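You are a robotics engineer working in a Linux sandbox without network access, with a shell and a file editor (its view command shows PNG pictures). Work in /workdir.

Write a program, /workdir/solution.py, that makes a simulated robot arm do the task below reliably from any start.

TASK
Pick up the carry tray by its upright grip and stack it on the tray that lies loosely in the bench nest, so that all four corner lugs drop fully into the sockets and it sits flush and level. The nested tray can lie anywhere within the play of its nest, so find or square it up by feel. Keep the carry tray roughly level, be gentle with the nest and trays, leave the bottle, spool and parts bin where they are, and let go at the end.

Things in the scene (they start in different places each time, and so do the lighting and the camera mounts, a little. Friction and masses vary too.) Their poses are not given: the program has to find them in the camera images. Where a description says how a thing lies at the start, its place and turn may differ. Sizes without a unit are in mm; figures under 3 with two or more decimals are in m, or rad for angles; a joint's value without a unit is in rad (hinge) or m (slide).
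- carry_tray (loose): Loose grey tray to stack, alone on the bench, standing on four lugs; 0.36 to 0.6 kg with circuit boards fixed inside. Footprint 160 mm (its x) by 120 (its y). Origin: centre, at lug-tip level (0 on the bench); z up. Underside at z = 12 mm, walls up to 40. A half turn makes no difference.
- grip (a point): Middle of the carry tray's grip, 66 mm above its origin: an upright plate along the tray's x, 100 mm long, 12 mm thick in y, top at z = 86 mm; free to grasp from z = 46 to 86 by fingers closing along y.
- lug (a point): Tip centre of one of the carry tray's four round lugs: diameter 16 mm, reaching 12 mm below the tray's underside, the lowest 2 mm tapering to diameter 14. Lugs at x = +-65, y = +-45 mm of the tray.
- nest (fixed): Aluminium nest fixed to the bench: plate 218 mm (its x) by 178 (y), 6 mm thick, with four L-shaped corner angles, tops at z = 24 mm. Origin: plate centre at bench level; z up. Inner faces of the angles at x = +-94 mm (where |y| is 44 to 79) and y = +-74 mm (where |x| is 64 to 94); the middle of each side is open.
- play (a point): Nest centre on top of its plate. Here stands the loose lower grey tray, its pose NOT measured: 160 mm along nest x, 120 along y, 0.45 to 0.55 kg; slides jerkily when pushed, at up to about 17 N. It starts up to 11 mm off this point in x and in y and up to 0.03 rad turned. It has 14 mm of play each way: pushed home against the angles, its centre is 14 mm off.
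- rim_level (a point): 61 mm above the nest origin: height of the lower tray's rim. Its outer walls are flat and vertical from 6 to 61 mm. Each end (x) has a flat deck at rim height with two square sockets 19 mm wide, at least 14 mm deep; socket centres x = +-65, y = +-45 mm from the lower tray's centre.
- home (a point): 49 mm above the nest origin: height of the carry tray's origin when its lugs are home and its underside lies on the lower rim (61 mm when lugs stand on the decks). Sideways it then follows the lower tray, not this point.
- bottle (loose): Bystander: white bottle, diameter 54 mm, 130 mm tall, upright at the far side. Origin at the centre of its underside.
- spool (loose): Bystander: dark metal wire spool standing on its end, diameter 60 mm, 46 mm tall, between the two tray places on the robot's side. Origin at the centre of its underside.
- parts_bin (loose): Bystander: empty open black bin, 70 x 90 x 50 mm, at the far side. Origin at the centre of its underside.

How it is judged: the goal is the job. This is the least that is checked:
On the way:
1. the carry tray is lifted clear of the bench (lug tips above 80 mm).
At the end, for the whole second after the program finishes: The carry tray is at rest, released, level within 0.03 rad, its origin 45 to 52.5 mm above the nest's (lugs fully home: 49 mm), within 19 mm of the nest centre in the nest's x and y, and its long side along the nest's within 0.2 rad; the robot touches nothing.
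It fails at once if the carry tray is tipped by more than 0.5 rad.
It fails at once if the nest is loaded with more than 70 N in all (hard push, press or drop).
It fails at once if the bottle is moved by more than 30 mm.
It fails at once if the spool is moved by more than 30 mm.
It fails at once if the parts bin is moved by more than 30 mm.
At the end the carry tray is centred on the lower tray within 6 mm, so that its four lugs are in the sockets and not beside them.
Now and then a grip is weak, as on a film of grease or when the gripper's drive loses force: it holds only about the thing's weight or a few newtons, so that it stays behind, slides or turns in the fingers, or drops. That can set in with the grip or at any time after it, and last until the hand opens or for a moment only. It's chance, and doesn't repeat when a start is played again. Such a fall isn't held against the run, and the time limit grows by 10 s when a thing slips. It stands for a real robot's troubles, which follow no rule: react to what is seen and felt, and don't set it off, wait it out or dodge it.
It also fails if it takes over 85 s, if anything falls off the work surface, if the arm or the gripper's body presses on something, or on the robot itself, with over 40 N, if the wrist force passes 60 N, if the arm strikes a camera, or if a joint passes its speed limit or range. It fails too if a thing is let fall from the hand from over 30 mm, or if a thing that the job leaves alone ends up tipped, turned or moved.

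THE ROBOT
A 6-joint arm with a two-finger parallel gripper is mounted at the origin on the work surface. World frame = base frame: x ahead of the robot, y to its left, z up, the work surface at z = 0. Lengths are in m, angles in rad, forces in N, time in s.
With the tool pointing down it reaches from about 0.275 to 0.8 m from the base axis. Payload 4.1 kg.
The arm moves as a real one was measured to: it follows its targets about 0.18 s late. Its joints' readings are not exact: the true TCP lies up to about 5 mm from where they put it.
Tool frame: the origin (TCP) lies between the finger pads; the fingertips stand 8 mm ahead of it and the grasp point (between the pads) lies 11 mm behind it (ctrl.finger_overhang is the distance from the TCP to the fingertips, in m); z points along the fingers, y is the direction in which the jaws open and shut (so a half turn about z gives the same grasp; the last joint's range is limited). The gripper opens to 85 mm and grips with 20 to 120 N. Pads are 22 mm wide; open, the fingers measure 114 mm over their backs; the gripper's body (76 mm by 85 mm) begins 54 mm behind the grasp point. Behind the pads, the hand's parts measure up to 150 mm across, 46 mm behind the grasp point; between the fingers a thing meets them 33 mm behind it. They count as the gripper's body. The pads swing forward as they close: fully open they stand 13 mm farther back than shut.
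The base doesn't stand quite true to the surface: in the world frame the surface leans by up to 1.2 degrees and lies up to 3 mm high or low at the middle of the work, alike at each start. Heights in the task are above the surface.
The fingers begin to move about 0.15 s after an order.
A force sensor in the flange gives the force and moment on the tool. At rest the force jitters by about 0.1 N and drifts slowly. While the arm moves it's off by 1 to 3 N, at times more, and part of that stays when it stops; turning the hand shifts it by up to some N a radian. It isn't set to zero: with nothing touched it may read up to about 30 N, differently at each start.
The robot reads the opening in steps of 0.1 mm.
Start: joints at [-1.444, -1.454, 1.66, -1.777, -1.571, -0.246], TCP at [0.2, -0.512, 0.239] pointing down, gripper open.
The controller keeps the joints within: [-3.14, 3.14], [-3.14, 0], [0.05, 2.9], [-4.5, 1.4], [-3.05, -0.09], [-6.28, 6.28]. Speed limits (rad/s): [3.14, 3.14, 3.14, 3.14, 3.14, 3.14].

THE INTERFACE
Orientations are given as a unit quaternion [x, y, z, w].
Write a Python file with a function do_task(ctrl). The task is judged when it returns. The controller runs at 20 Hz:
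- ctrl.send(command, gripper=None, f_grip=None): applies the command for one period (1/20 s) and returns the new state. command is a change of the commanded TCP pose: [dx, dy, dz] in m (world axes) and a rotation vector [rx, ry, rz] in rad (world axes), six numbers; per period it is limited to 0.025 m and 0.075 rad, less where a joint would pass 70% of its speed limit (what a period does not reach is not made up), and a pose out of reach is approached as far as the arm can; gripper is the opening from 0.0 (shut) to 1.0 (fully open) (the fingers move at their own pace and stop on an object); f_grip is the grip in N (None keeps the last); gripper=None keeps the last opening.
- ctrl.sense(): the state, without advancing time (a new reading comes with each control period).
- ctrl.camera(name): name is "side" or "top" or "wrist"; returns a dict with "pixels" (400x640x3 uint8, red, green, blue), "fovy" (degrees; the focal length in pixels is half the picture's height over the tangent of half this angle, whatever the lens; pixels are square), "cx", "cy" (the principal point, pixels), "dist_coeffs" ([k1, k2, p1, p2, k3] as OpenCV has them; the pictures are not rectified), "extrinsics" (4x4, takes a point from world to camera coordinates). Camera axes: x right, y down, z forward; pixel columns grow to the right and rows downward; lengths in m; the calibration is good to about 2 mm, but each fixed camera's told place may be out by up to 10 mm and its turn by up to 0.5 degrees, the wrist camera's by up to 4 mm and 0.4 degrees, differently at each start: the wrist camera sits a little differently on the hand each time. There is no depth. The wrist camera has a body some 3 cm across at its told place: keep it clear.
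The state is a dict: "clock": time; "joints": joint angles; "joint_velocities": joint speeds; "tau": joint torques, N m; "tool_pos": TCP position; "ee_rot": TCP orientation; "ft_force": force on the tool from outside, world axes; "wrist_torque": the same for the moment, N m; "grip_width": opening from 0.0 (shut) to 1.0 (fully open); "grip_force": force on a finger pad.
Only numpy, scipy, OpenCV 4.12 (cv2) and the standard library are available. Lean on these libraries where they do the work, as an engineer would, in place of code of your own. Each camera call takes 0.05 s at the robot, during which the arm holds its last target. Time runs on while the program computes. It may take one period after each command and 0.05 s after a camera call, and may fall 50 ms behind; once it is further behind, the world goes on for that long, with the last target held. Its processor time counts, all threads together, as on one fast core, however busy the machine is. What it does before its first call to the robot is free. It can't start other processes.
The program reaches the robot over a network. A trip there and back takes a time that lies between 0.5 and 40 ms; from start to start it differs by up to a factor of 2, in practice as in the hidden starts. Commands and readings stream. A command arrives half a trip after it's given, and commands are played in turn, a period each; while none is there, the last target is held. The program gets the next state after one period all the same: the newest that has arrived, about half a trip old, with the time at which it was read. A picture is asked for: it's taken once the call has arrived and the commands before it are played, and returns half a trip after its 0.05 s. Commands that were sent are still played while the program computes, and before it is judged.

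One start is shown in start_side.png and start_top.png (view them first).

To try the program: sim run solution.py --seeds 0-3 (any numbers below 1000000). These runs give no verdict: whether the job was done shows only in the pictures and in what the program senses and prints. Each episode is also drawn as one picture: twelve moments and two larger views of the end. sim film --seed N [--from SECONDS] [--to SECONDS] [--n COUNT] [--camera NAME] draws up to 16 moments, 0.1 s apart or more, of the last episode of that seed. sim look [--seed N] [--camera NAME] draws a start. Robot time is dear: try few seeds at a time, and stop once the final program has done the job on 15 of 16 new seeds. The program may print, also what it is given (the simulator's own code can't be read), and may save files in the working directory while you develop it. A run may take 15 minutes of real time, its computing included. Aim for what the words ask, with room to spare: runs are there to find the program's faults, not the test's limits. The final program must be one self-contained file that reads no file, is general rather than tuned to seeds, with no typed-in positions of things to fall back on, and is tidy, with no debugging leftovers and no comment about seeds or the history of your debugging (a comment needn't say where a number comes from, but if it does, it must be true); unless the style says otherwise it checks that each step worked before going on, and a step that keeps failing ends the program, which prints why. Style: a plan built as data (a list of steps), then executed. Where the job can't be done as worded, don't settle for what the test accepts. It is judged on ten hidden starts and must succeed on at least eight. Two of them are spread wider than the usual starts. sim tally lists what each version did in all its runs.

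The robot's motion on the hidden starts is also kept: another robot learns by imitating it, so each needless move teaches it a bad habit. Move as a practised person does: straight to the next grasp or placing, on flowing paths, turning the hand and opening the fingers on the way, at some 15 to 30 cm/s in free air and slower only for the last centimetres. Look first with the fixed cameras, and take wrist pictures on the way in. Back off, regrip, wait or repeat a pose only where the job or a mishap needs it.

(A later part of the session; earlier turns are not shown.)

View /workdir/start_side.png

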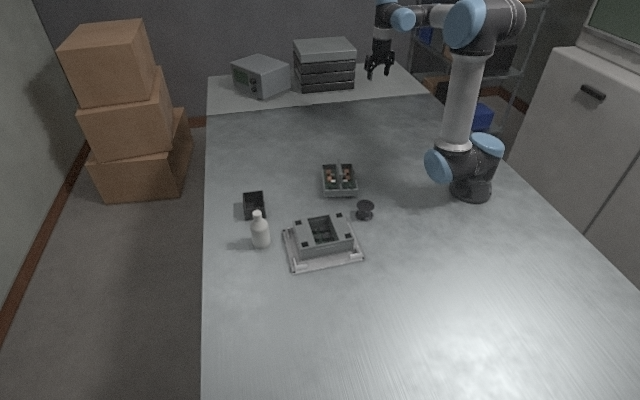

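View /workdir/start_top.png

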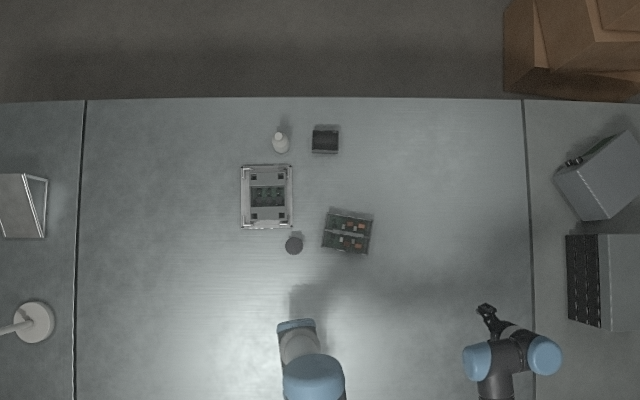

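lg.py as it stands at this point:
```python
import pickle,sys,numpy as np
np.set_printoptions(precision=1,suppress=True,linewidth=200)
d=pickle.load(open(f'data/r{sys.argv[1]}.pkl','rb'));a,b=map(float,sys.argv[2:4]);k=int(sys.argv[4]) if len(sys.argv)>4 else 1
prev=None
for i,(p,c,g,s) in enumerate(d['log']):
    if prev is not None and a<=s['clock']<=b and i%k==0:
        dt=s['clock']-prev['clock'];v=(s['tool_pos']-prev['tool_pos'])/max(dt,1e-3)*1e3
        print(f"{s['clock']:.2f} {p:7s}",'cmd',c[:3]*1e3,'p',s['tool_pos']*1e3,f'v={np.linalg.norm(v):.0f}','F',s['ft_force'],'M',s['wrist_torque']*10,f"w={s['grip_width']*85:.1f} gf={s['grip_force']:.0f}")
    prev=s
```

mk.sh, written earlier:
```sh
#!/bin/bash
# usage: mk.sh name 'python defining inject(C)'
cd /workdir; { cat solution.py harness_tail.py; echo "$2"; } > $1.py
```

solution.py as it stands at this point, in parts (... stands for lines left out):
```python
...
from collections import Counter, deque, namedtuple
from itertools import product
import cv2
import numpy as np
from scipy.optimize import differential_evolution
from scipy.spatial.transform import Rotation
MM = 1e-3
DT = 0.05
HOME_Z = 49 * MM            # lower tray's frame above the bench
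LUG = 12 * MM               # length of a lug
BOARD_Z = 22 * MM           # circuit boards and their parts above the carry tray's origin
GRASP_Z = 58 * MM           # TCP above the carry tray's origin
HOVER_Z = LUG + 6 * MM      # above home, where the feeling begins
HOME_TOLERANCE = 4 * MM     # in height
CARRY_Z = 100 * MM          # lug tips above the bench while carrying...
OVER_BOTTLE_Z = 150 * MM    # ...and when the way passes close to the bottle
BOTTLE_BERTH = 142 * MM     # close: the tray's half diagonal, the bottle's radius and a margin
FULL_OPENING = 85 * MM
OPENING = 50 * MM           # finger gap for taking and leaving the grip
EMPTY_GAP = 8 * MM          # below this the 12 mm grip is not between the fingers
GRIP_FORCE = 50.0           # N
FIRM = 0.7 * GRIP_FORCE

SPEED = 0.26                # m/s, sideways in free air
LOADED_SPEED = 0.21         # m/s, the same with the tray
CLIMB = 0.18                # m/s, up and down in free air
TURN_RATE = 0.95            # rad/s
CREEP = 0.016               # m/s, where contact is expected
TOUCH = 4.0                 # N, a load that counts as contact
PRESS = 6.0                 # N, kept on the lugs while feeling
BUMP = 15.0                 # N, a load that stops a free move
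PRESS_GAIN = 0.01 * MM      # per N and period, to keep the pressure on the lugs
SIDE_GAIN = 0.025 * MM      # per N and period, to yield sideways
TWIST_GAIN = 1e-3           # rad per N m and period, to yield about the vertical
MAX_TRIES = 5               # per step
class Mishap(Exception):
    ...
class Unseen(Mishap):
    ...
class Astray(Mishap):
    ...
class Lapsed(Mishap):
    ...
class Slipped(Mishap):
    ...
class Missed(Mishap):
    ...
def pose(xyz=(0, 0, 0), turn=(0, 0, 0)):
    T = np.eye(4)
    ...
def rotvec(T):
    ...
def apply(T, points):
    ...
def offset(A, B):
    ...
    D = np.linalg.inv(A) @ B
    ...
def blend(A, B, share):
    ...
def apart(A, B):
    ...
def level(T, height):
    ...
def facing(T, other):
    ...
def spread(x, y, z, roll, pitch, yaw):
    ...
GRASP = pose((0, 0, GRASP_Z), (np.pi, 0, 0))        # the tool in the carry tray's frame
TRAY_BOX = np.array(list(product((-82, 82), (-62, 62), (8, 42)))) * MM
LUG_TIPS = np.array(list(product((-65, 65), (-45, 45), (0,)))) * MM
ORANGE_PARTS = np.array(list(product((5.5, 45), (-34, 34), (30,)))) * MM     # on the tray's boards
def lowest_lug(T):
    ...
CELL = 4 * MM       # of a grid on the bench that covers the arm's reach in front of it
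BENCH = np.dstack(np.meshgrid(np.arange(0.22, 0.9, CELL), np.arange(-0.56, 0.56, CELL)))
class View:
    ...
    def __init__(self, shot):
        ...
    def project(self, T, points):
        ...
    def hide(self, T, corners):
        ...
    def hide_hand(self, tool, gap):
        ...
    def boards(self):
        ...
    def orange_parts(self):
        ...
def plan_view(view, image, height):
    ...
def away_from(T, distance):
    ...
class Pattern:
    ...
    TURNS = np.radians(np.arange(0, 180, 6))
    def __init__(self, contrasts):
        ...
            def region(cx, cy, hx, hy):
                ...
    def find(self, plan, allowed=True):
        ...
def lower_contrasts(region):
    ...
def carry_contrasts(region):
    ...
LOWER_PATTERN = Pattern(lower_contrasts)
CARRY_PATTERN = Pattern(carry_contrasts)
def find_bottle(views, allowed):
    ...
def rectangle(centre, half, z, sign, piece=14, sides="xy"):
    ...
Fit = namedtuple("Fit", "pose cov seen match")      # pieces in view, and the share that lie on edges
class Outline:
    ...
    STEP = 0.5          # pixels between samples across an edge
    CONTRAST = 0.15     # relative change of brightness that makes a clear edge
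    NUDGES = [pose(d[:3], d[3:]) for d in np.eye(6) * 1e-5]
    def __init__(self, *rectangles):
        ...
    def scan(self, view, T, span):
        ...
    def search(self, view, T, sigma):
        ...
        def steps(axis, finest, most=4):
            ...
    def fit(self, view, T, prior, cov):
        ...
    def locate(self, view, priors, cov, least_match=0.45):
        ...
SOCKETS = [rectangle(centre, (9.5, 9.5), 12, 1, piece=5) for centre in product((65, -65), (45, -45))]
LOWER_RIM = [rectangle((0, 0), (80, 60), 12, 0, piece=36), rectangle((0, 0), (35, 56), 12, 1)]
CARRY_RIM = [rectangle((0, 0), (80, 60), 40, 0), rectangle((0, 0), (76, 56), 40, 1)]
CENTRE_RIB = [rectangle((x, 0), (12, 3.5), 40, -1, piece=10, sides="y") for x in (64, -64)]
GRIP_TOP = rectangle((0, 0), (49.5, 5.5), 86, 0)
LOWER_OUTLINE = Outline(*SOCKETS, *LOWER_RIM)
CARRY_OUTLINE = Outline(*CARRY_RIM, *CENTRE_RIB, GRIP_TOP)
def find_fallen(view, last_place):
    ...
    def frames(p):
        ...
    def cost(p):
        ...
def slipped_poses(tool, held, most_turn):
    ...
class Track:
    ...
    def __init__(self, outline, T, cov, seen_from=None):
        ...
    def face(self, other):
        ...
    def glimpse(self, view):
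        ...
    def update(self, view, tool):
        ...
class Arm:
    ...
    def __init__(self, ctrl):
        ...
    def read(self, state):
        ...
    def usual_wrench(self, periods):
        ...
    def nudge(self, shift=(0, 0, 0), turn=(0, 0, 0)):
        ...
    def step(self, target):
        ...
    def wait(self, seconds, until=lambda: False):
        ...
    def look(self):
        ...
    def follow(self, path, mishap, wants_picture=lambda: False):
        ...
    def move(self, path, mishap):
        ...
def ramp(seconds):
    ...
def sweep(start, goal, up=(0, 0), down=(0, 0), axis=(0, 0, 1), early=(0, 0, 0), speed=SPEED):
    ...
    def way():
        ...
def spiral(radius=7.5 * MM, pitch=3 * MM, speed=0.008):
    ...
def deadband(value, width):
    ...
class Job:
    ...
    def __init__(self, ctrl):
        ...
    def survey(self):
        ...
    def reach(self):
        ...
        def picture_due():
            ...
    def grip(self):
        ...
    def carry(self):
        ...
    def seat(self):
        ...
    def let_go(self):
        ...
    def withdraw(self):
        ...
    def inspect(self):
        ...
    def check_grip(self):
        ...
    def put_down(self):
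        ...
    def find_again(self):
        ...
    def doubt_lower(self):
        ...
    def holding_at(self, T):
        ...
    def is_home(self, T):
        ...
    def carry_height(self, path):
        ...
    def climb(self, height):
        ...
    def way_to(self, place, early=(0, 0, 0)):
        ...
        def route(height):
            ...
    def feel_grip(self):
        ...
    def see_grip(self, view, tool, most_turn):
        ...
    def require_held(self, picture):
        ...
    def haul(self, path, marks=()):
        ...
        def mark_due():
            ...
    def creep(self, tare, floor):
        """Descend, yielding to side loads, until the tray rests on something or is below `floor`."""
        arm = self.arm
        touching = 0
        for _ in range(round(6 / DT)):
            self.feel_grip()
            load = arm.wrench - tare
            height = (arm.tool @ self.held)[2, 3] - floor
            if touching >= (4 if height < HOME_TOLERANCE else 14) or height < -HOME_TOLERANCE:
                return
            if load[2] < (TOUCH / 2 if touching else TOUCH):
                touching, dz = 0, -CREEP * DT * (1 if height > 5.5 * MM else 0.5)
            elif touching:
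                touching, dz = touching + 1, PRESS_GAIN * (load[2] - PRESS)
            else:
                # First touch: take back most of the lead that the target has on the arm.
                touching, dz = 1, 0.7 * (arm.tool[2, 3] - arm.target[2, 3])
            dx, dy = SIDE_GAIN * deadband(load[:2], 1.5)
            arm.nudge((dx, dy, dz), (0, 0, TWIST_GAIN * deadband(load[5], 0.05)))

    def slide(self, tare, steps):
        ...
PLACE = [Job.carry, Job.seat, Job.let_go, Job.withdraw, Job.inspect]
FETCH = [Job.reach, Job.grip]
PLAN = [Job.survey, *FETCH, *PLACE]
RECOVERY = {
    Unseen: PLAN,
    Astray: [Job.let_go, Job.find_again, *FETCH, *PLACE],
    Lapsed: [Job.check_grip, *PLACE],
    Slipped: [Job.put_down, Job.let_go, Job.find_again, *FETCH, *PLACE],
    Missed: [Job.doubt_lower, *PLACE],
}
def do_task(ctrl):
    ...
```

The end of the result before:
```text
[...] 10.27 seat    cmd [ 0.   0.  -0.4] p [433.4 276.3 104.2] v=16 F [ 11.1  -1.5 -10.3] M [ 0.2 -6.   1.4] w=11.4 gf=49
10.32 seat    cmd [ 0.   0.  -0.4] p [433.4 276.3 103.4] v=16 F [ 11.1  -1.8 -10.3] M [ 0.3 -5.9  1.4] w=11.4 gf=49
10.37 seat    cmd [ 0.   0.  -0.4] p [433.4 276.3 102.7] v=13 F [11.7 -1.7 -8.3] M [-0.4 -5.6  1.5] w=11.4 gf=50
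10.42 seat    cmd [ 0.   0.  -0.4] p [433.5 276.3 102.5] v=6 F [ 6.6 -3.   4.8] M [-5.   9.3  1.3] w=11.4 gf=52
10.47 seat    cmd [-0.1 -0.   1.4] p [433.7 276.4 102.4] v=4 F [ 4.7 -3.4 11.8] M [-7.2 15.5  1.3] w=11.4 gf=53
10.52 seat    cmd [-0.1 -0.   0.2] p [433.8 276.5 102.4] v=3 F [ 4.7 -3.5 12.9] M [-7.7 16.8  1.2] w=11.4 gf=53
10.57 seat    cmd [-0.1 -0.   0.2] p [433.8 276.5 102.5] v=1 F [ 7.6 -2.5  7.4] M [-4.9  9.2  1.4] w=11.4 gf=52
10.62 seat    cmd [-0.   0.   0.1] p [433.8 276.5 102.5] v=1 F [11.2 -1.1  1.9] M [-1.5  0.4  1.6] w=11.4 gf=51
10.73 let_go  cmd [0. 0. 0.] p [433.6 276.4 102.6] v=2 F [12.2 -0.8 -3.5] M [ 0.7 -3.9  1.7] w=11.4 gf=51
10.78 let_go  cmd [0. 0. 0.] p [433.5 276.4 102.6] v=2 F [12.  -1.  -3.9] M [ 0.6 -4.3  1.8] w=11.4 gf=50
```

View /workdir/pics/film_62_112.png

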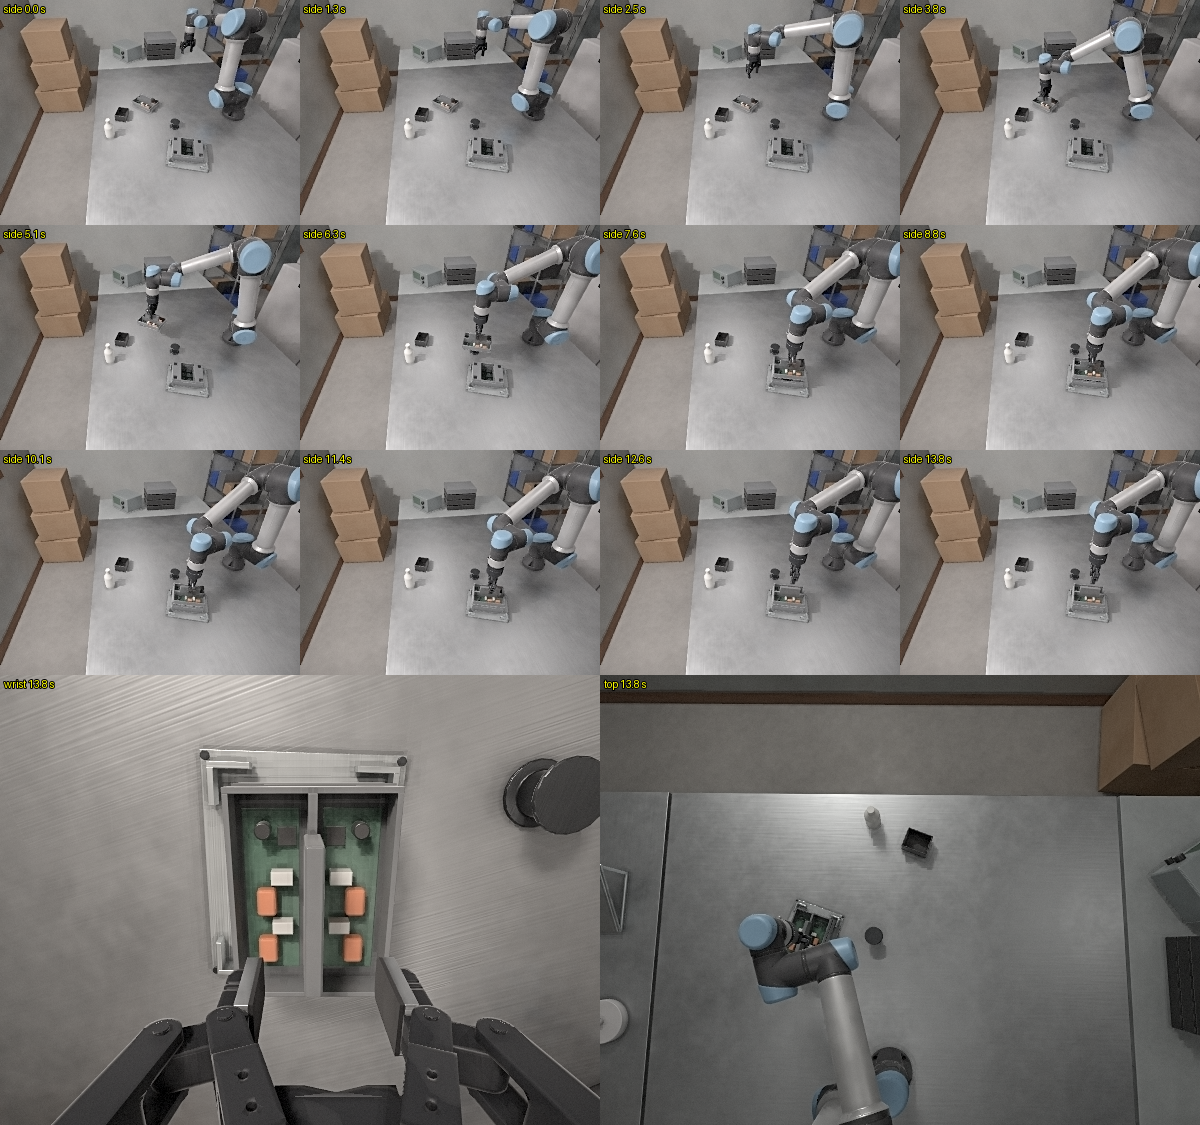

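```bash
cd /workdir && cat > t19.py <<'E'
import pickle,glob,os
from solution import *
np.set_printoptions(precision=2,suppress=True,linewidth=200)
rows=[]
for f in sorted(glob.glob('data/r*.pkl'),key=os.path.getmtime):
    d=pickle.load(open(f,'rb'))
    best={}
    for i,low,prior,cov,res in d['fits']:
        if len(res)==4 and ((i,low) not in best or res[3]>best[i,low][3]): best[i,low]=res
    ins=[k for k in best if d['pics'][k[0]][0]=='inspect']
    lows=[k for k in best if k[1] and best[k][2]>=30]
    if not ins or not lows or any(p[0] in('find_again','put_down') for p in d['pics']): continue
    def view(i):
        p,n,r,s=d['pics'][i];v=View(r);tool=v.camera@d['mount'];v.hide_hand(tool,s['grip_width']*.085);return v,tool,s
    v,tool,s=view(ins[-1][0]);truth=CARRY_OUTLINE.locate(v,[best[ins[-1]][0]],spread(2,2,3,1,1,1)).pose
    t=np.array([l[3]['clock'] for l in d['log']]);P=np.array([l[3]['tool_pos'] for l in d['log']])
    out=[]
    for i,_ in lows:
        v,tool,s=view(i)
        if (i,False) in best: v.hide(best[i,False][0],TRAY_BOX)
        g=LOWER_OUTLINE.locate(v,[best[i,True][0]],spread(5,5,4,.7,.7,1))
        if not g: continue
        k=np.searchsorted(t,s['clock']-.01);vel=(P[k]-P[k-2])/(t[k]-t[k-2]);u=vel[:2]/np.linalg.norm(vel[:2])
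        e=(g.pose-truth)[:3,3]*1e3;eo=(best[i,True][0]-truth)[:3,3]*1e3
        out.append(f"d={apart(tool,truth)*1e3:3.0f} v={np.linalg.norm(vel)*1e3:3.0f} along {e[:2]@u:5.1f} (old {eo[:2]@u:5.1f}) across {np.cross(np.r_[u,0],e)[2]:5.1f} z {e[2]:5.1f} m={g.match:.2f}")
        rows.append((apart(tool,truth),np.linalg.norm(vel),e[:2]@u,eo[:2]@u,np.cross(np.r_[u,0],e)[2],e[2],eo[2]))
    print(f[5:10],f'{np.median(v.grey):3.0f}',' | '.join(out))
r=np.array(rows)
for m in (r[:,0]>.11,r[:,0]<=.11): print(m.sum(),r[m].mean(0),r[m].std(0))
E
python3 t19.py
```

```text
r3171  79 d=140 v=244 along   1.0 (old   0.9) across  -0.7 z  -1.2 m=0.75 | d=113 v=200 along  -1.0 (old   0.7) across  -1.0 z   1.0 m=0.77
r7684 133 d=125 v=261 along  -0.6 (old   0.5) across   1.2 z   1.3 m=0.80
r9519 137 d=145 v=265 along   0.9 (old   1.1) across -11.5 z   1.4 m=0.75
r3475  79 d=142 v=258 along  -0.3 (old   0.2) across  -2.0 z   0.6 m=0.67
r7396  78 d=134 v=214 along  -0.1 (old   0.1) across  -1.3 z   0.1 m=0.71 | d= 77 v=193 along  -0.9 (old  -0.2) across  -0.6 z   0.9 m=0.75
r4033  93 d=135 v=262 along  -1.0 (old  -0.5) across  -0.5 z   0.2 m=0.74
r2131  71 d=141 v=199 along  -0.7 (old  -0.6) across  -1.3 z   0.6 m=0.65 | d= 73 v=197 along  -0.3 (old  -0.6) across   0.0 z   0.4 m=0.62
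r5030 148 d=135 v=187 along   3.1 (old   3.1) across  -1.9 z  -3.0 m=0.63
9 [ 0.13  0.23  0.15  0.61 -2.11  0.12 -0.44] [0.01 0.03 1.25 1.03 3.42 1.32 1.08]
2 [ 0.08  0.19 -0.61 -0.4  -0.31  0.61  0.52] [0.   0.   0.27 0.17 0.32 0.24 0.62]
```

```bash
cd /workdir && python3 - <<'E'
s=open('solution.py').read()
s=s.replace("CREEP = 0.016 ","CREEP = 0.014 ")
s=s.replace("(1 if height > 5.5 * MM else 0.5)","(1 if height > 7 * MM else 0.5)")
open('solution.py','w').write(s)
E
./mk.sh fa "$(cat inj.py)
VERBOSE=0
def inject(C): bias(C,(3,-3,0,0.8))"
./mk.sh fb "$(cat inj.py)
VERBOSE=1
def inject(C): loosen(C,lambda J:J.arm.tool[2,3]>.085,6,15)"
sim run fa.py --seeds 20 2>&1 | tail -20; sim run fb.py --seeds 21 2>&1 | tail -40
```

```text
seed 20: ran (14.27 s, 0.26 s of it while the program computed)
  peaks (forces smoothed over 0.04 s; joint_speed as a share of its limit): {'wrist_N': 9.53, 'joint_speed': 0.41}
  printed:
    The carry tray is stacked.
    data/r7775.pkl reach@0.5 grip@4.3 carry@4.8 seat@7.8 let_go@11.2 withdraw@11.5
    seat: lateral before contact 0.4, max lateral 3.6, max z 15.1, first contact 11.9 mm above the end top z 160
seed 20 drawn, picture: /workdir/pics/film_63_20.png
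1 run
seed 21: ran (18.81 s, 0.9 s of it while the program computed)
  peaks (forces smoothed over 0.04 s; joint_speed as a share of its limit): {'wrist_N': 5.5, 'joint_speed': 0.36}
  printed:
    inject at 4.475
    carry: the grip fell to 0 N
    check_grip: the carry tray has left the fingers
    The carry tray is stacked.
    data/r9856.pkl reach@0.5 grip@3.6 carry@4.0 check_grip@4.8 let_go@5.1 find_again@5.5 reach@7.8 grip@9.2 carry@9.6 seat@13.7 let_go@15.7 withdraw@16.0
    seat: lateral before contact 0.8, max lateral 1.0, max z 8.1, first contact 0.1 mm above the end top z 208
    2.66 reach tray  [ 660.45 -243.25    5.62    0.63   -0.13 -119.5 ] 88 0.74 d=73
    3.02 reach tray  [ 659.33 -243.8     6.76    0.4    -0.63 -119.64] 100 0.75 d=4
    4.54 carry held  [0.44 1.03 0.07 0.09 0.11 0.08] 51 0.83 d=2
    5.71 find_again tray  [ 666.52 -249.42   13.21    1.06   -3.9  -119.22] 81 0.61 d=10
    7.08 find_again tray  [ 665.51 -244.9     6.22    0.15   -0.64 -119.06] 100 0.83 d=18
    8.19 reach tray  [ 665.46 -245.14    6.33    0.19   -0.53 -119.03] 100 0.81 d=11
    10.16 carry held  [ 1.03  0.98  0.33 -0.42 -0.2   0.03] 51 0.84 d=2
    12.43 carry held  [ 0.96  0.92  0.38 -0.2  -0.13  0.1 ] 51 0.82 d=2
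    12.43 carry lower [600.59 223.2   49.56  -0.32   0.31 164.86] 61 0.72 d=134
    12.74 carry held  [ 0.48  0.93  0.7  -0.19  0.52  0.09] 51 0.82 d=1
    12.74 carry lower [600.02 222.91  49.92  -0.17   0.29 164.82] 31 0.57 d=73
    13.16 carry held  [ 0.95  0.88  0.38 -0.18 -0.1   0.19] 51 0.84 d=1
    13.16 carry lower [599.21 223.14  49.89  -0.18   0.29 164.85] 3 0.97 d=8
    15.68 seat held  [ 0.94  1.2   0.64 -0.07  0.15  0.11] 51 0.87 d=1
    17.14 inspect tray  [599.61 224.18  48.25  -0.86   0.31 164.9 ] 82 0.78 d=1
seed 21 drawn, picture: /workdir/pics/film_64_21.png
1 run
```

View /workdir/pics/film_64_21.png

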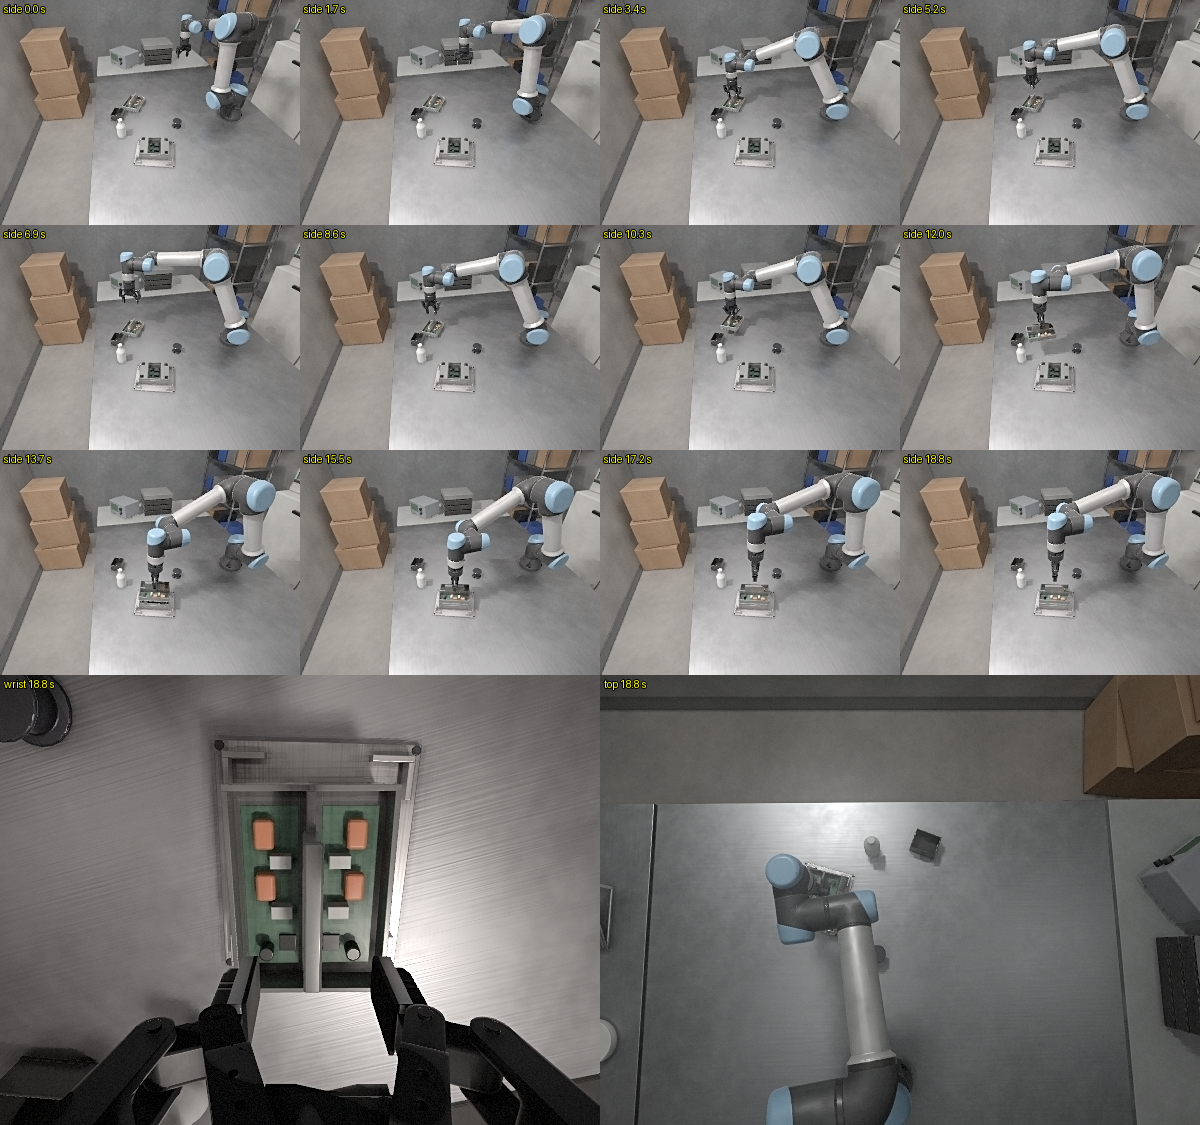

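```bash
cd /workdir && (python3 -m pyflakes solution.py 2>&1 | head -3); awk 'length>120' solution.py; grep -n -i -E "seed|debug|todo|pickle|open\(" solution.py; md5sum solution.py; sim run solution.py --seeds 200-203 2>&1
```

```text
0b851f7f4c4baa7c42ce41d22cd287a1  solution.py
seed 200: ran (11.78 s, 0.21 s of it while the program computed)
  peaks (forces smoothed over 0.04 s; joint_speed as a share of its limit): {'wrist_N': 5.38, 'joint_speed': 0.16}
  printed:
    The carry tray is stacked.
seed 201: ran (12.36 s, 0.25 s of it while the program computed)
  peaks (forces smoothed over 0.04 s; joint_speed as a share of its limit): {'wrist_N': 5.74, 'joint_speed': 0.21}
  printed:
    The carry tray is stacked.
seed 202: ran (14.04 s, 0.23 s of it while the program computed)
  peaks (forces smoothed over 0.04 s; joint_speed as a share of its limit): {'wrist_N': 5.64, 'joint_speed': 0.44}
  printed:
    carry: the wrist camera does not see the sockets
    The carry tray is stacked.
seed 203: ran (11.77 s, 0.22 s of it while the program computed)
  peaks (forces smoothed over 0.04 s; joint_speed as a share of its limit): {'wrist_N': 5.34, 'joint_speed': 0.45}
  printed:
    The carry tray is stacked.
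seed 200 drawn, picture: /workdir/pics/film_68_200.png
seed 201 drawn, picture: /workdir/pics/film_68_201.png
seed 202 drawn, picture: /workdir/pics/film_68_202.png
seed 203 drawn, picture: /workdir/pics/film_68_203.png
4 run
```

```bash
cd /workdir && ./mk.sh dev "" && sim run dev.py --seeds 202 2>&1
```

```text
seed 202: ran (14.19 s, 0.26 s of it while the program computed)
  peaks (forces smoothed over 0.04 s; joint_speed as a share of its limit): {'wrist_N': 5.64, 'joint_speed': 0.44}
  printed:
    carry: the wrist camera does not see the sockets
    The carry tray is stacked.
    data/r4540.pkl reach@0.5 grip@3.5 carry@4.0 seat@8.9 let_go@11.1 withdraw@11.4
    seat: lateral before contact 0.7, max lateral 2.0, max z 6.3, first contact 0.1 mm above the end top z 207
    2.58 reach tray  [ 507.94  -87.85    1.19    0.42   -0.11 -136.64] 100 0.81 d=89
    3.05 reach tray  [ 506.86  -88.7     1.2     0.56   -0.08 -136.68] 100 0.76 d=5
    4.47 carry held  [0.24 2.76 0.49 0.08 0.08 0.14] 51 0.78 d=3
    5.79 carry held  [0.17 2.8  0.57 0.04 0.26 0.01] 51 0.80 d=3
    5.79 carry lower [ 624.65  224.12   45.7     0.03   -0.21 -172.54] 31 0.74 d=142
    6.36 carry held  [0.24 2.76 0.5  0.02 0.18 0.06] 51 0.75 d=3
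    7.28 carry held  [ 0.12  2.78  0.57 -0.01  0.26 -0.02] 51 0.81 d=3
    7.28 carry lower [ 623.82  222.89   48.15    0.6     0.15 -172.89] 52 0.76 d=154
    8.00 carry held  [ 0.09  2.78  0.55  0.01  0.28 -0.02] 51 0.85 d=3
    8.00 carry lower [ 622.82  222.56   48.06    0.65    0.15 -172.78] 23 0.77 d=75
    8.38 carry held  [0.11 2.74 0.53 0.03 0.26 0.08] 51 0.80 d=3
    8.38 carry lower [ 623.82  222.89   48.15    0.6     0.15 -172.89] 0 0.00 d=9
    11.04 seat held  [-0.1   2.74  0.54 -0.01  0.44  0.09] 51 0.84 d=3
    12.52 inspect tray  [ 623.48  223.63   46.17    0.76   -0.18 -172.9 ] 80 0.73 d=4
seed 202 drawn, picture: /workdir/pics/film_69_202.png
1 run
```

```bash
cd /workdir && cat > t20.py <<'E'
import pickle,sys
from solution import *
d=pickle.load(open(f'data/r{sys.argv[1]}.pkl','rb'));ims=[]
last={}
for i,low,prior,cov,res in d['fits']: last[i,low]=res
for (i,low),res in last.items():
    if not low: continue
    p,n,r,s=d['pics'][i];v=View(r);tool=v.camera@d['mount'];v.hide_hand(tool,s['grip_width']*.085);v.hide(last[i,False][0],TRAY_BOX)
    im=np.uint8(np.clip(v.rgb*1.3*(0.6+0.4*v.free[...,None]),0,255))[...,::-1].copy()
    for u in v.project(res[0],LOWER_OUTLINE.mid): cv2.circle(im,tuple(np.int32(u)),1,(0,0,255),-1)
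    print(s['clock'],offset(res[0],tool)[:3]*1e3,res[2:]);ims.append(im)
while len(ims)<4: ims.append(ims[0]*0)
cv2.imwrite('m.png',np.vstack([np.hstack(ims[:2]),np.hstack(ims[2:4])]))
E
python3 t20.py 4540; python3 lg.py 4540 4 9 3 | cut -c1-80
```

View /workdir/m.png

View /workdir/pics/film_68_202.png

```text
5.7917 [ 51.72124747 132.49034274 111.74880715] (np.int64(31), np.float64(0.7366228565081001))
7.2833 [ -2.78386311 155.59624141 157.16241979] (np.int64(52), np.float64(0.7597750804285608))
8.0 [ -2.81954441  76.82354636 157.5825303 ] (np.int64(23), np.float64(0.7683134849369874))
8.375 [ -0.84912021  10.76466742 150.50913798] (np.int64(0), np.float64(0.0))
4.10 carry   cmd [0.  0.  3.3] p [506.4 -88.2  59.5] v=5 F [-4.2 -8.   3.4] M [0
4.25 carry   cmd [0.  0.  7.6] p [506.1 -88.1  64.3] v=54 F [-3.9 -7.5  2.7] M [
4.40 carry   cmd [ 0.   0.1 12.4] p [506.3 -88.1  79.8] v=125 F [-4.  -7.5  2.8]
4.62 carry   cmd [1.8 3.8 7.5] p [506.7 -87.8 111.4] v=133 F [-4.8 -8.1  3.1] M 
4.78 carry   cmd [4.2 8.6 3.3] p [509.7 -82.  133.8] v=162 F [-4.2 -9.3  3.9] M 
4.92 carry   cmd [4.6 9.4 0.1] p [518.4 -64.5 150.1] v=180 F [-4.2 -8.6  4. ] M 
5.08 carry   cmd [ 4.6  9.4 -0. ] p [530.7 -39.  156.4] v=200 F [-4.1 -8.2  3. ]
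5.22 carry   cmd [ 4.6  9.4 -0. ] p [544.  -11.3 157.7] v=207 F [-3.6 -8.1  3.5]
5.38 carry   cmd [ 4.6  9.4 -0. ] p [557.6  16.9 157.9] v=209 F [-4.2 -7.6  3. ]
5.53 carry   cmd [ 4.6  9.4 -0. ] p [571.2  45.2 157.9] v=210 F [-4.9 -7.2  3.6]
5.67 carry   cmd [ 4.5  9.4 -0. ] p [584.9  73.6 157.8] v=210 F [-4.6 -7.6  3.7]
5.89 carry   cmd [0.  0.  0.7] p [603.2 112.7 157.6] v=154 F [-3.4 -6.4  3.8] M 
6.04 carry   cmd [0. 0. 5.] p [606.9 121.8 158.5] v=39 F [-3.7 -8.   2.3] M [1.6
6.19 carry   cmd [ 0.5 -0.8  7.4] p [607.7 123.7 166.8] v=80 F [-3.8 -7.9  2. ] 
6.41 carry   cmd [ 6.7 -9.7  3.4] p [611.2 119.9 192.3] v=130 F [-3.3 -8.8  4. ]
6.56 carry   cmd [ 4.8 -7.  -0. ] p [619.4 108.4 202.7] v=142 F [-4.6 -6.6  3.4]
6.71 carry   cmd [ 1.4 -2.  -0. ] p [632.9  88.8 206.2] v=156 F [-3.7 -8.9  3.5]
6.86 carry   cmd [-0. -0.  0.] p [641.7  75.6 206.8] v=77 F [-3.7 -8.9  3.6] M [
7.01 carry   cmd [-0. -0.  0.] p [644.5  71.4 206.8] v=19 F [-4.  -8.4  3.4] M [
7.16 carry   cmd [-0. -0.  0.] p [645.1  70.5 206.9] v=4 F [-4.3 -8.3  3.4] M [0
7.38 carry   cmd [-0.6  4.1 -0. ] p [645.2  70.9 206.9] v=5 F [-4.  -8.6  3.8] M
7.53 carry   cmd [-1.3  9.5 -0.1] p [644.4  77.1 206.9] v=68 F [-3.5 -9.6  3.4] 
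7.68 carry   cmd [-1.5 10.4 -0.1] p [641.8  96.4 206.8] v=158 F [-4.  -9.   3.2]
7.83 carry   cmd [-1.5 10.4 -0.1] p [637.9 124.6 206.7] v=199 F [-3.8 -9.   2.7]
8.05 carry   cmd [-2.1 14.6 -0.9] p [631.7 169.8 206.4] v=215 F [-5.1 -6.   3.3]
8.20 carry   cmd [-0.6  4.2 -5. ] p [628.  195.9 205.1] v=180 F [-4.2 -8.2  4.1]
8.43 carry   cmd [ -0.    0.1 -12.4] p [624.2 221.5 187.9] v=134 F [-4.1 -7.2  2
8.57 carry   cmd [ 0.  -0.  -7.6] p [623.8 225.5 170. ] v=142 F [-3.7 -8.7  3.3]
8.72 carry   cmd [ 0.  -0.  -3.3] p [623.5 226.2 147.3] v=147 F [-4.1 -8.3  3. ]
8.88 carry   cmd [ 0.  -0.  -0.2] p [623.3 226.3 131. ] v=85 F [-3.8 -8.4  2.6]
```

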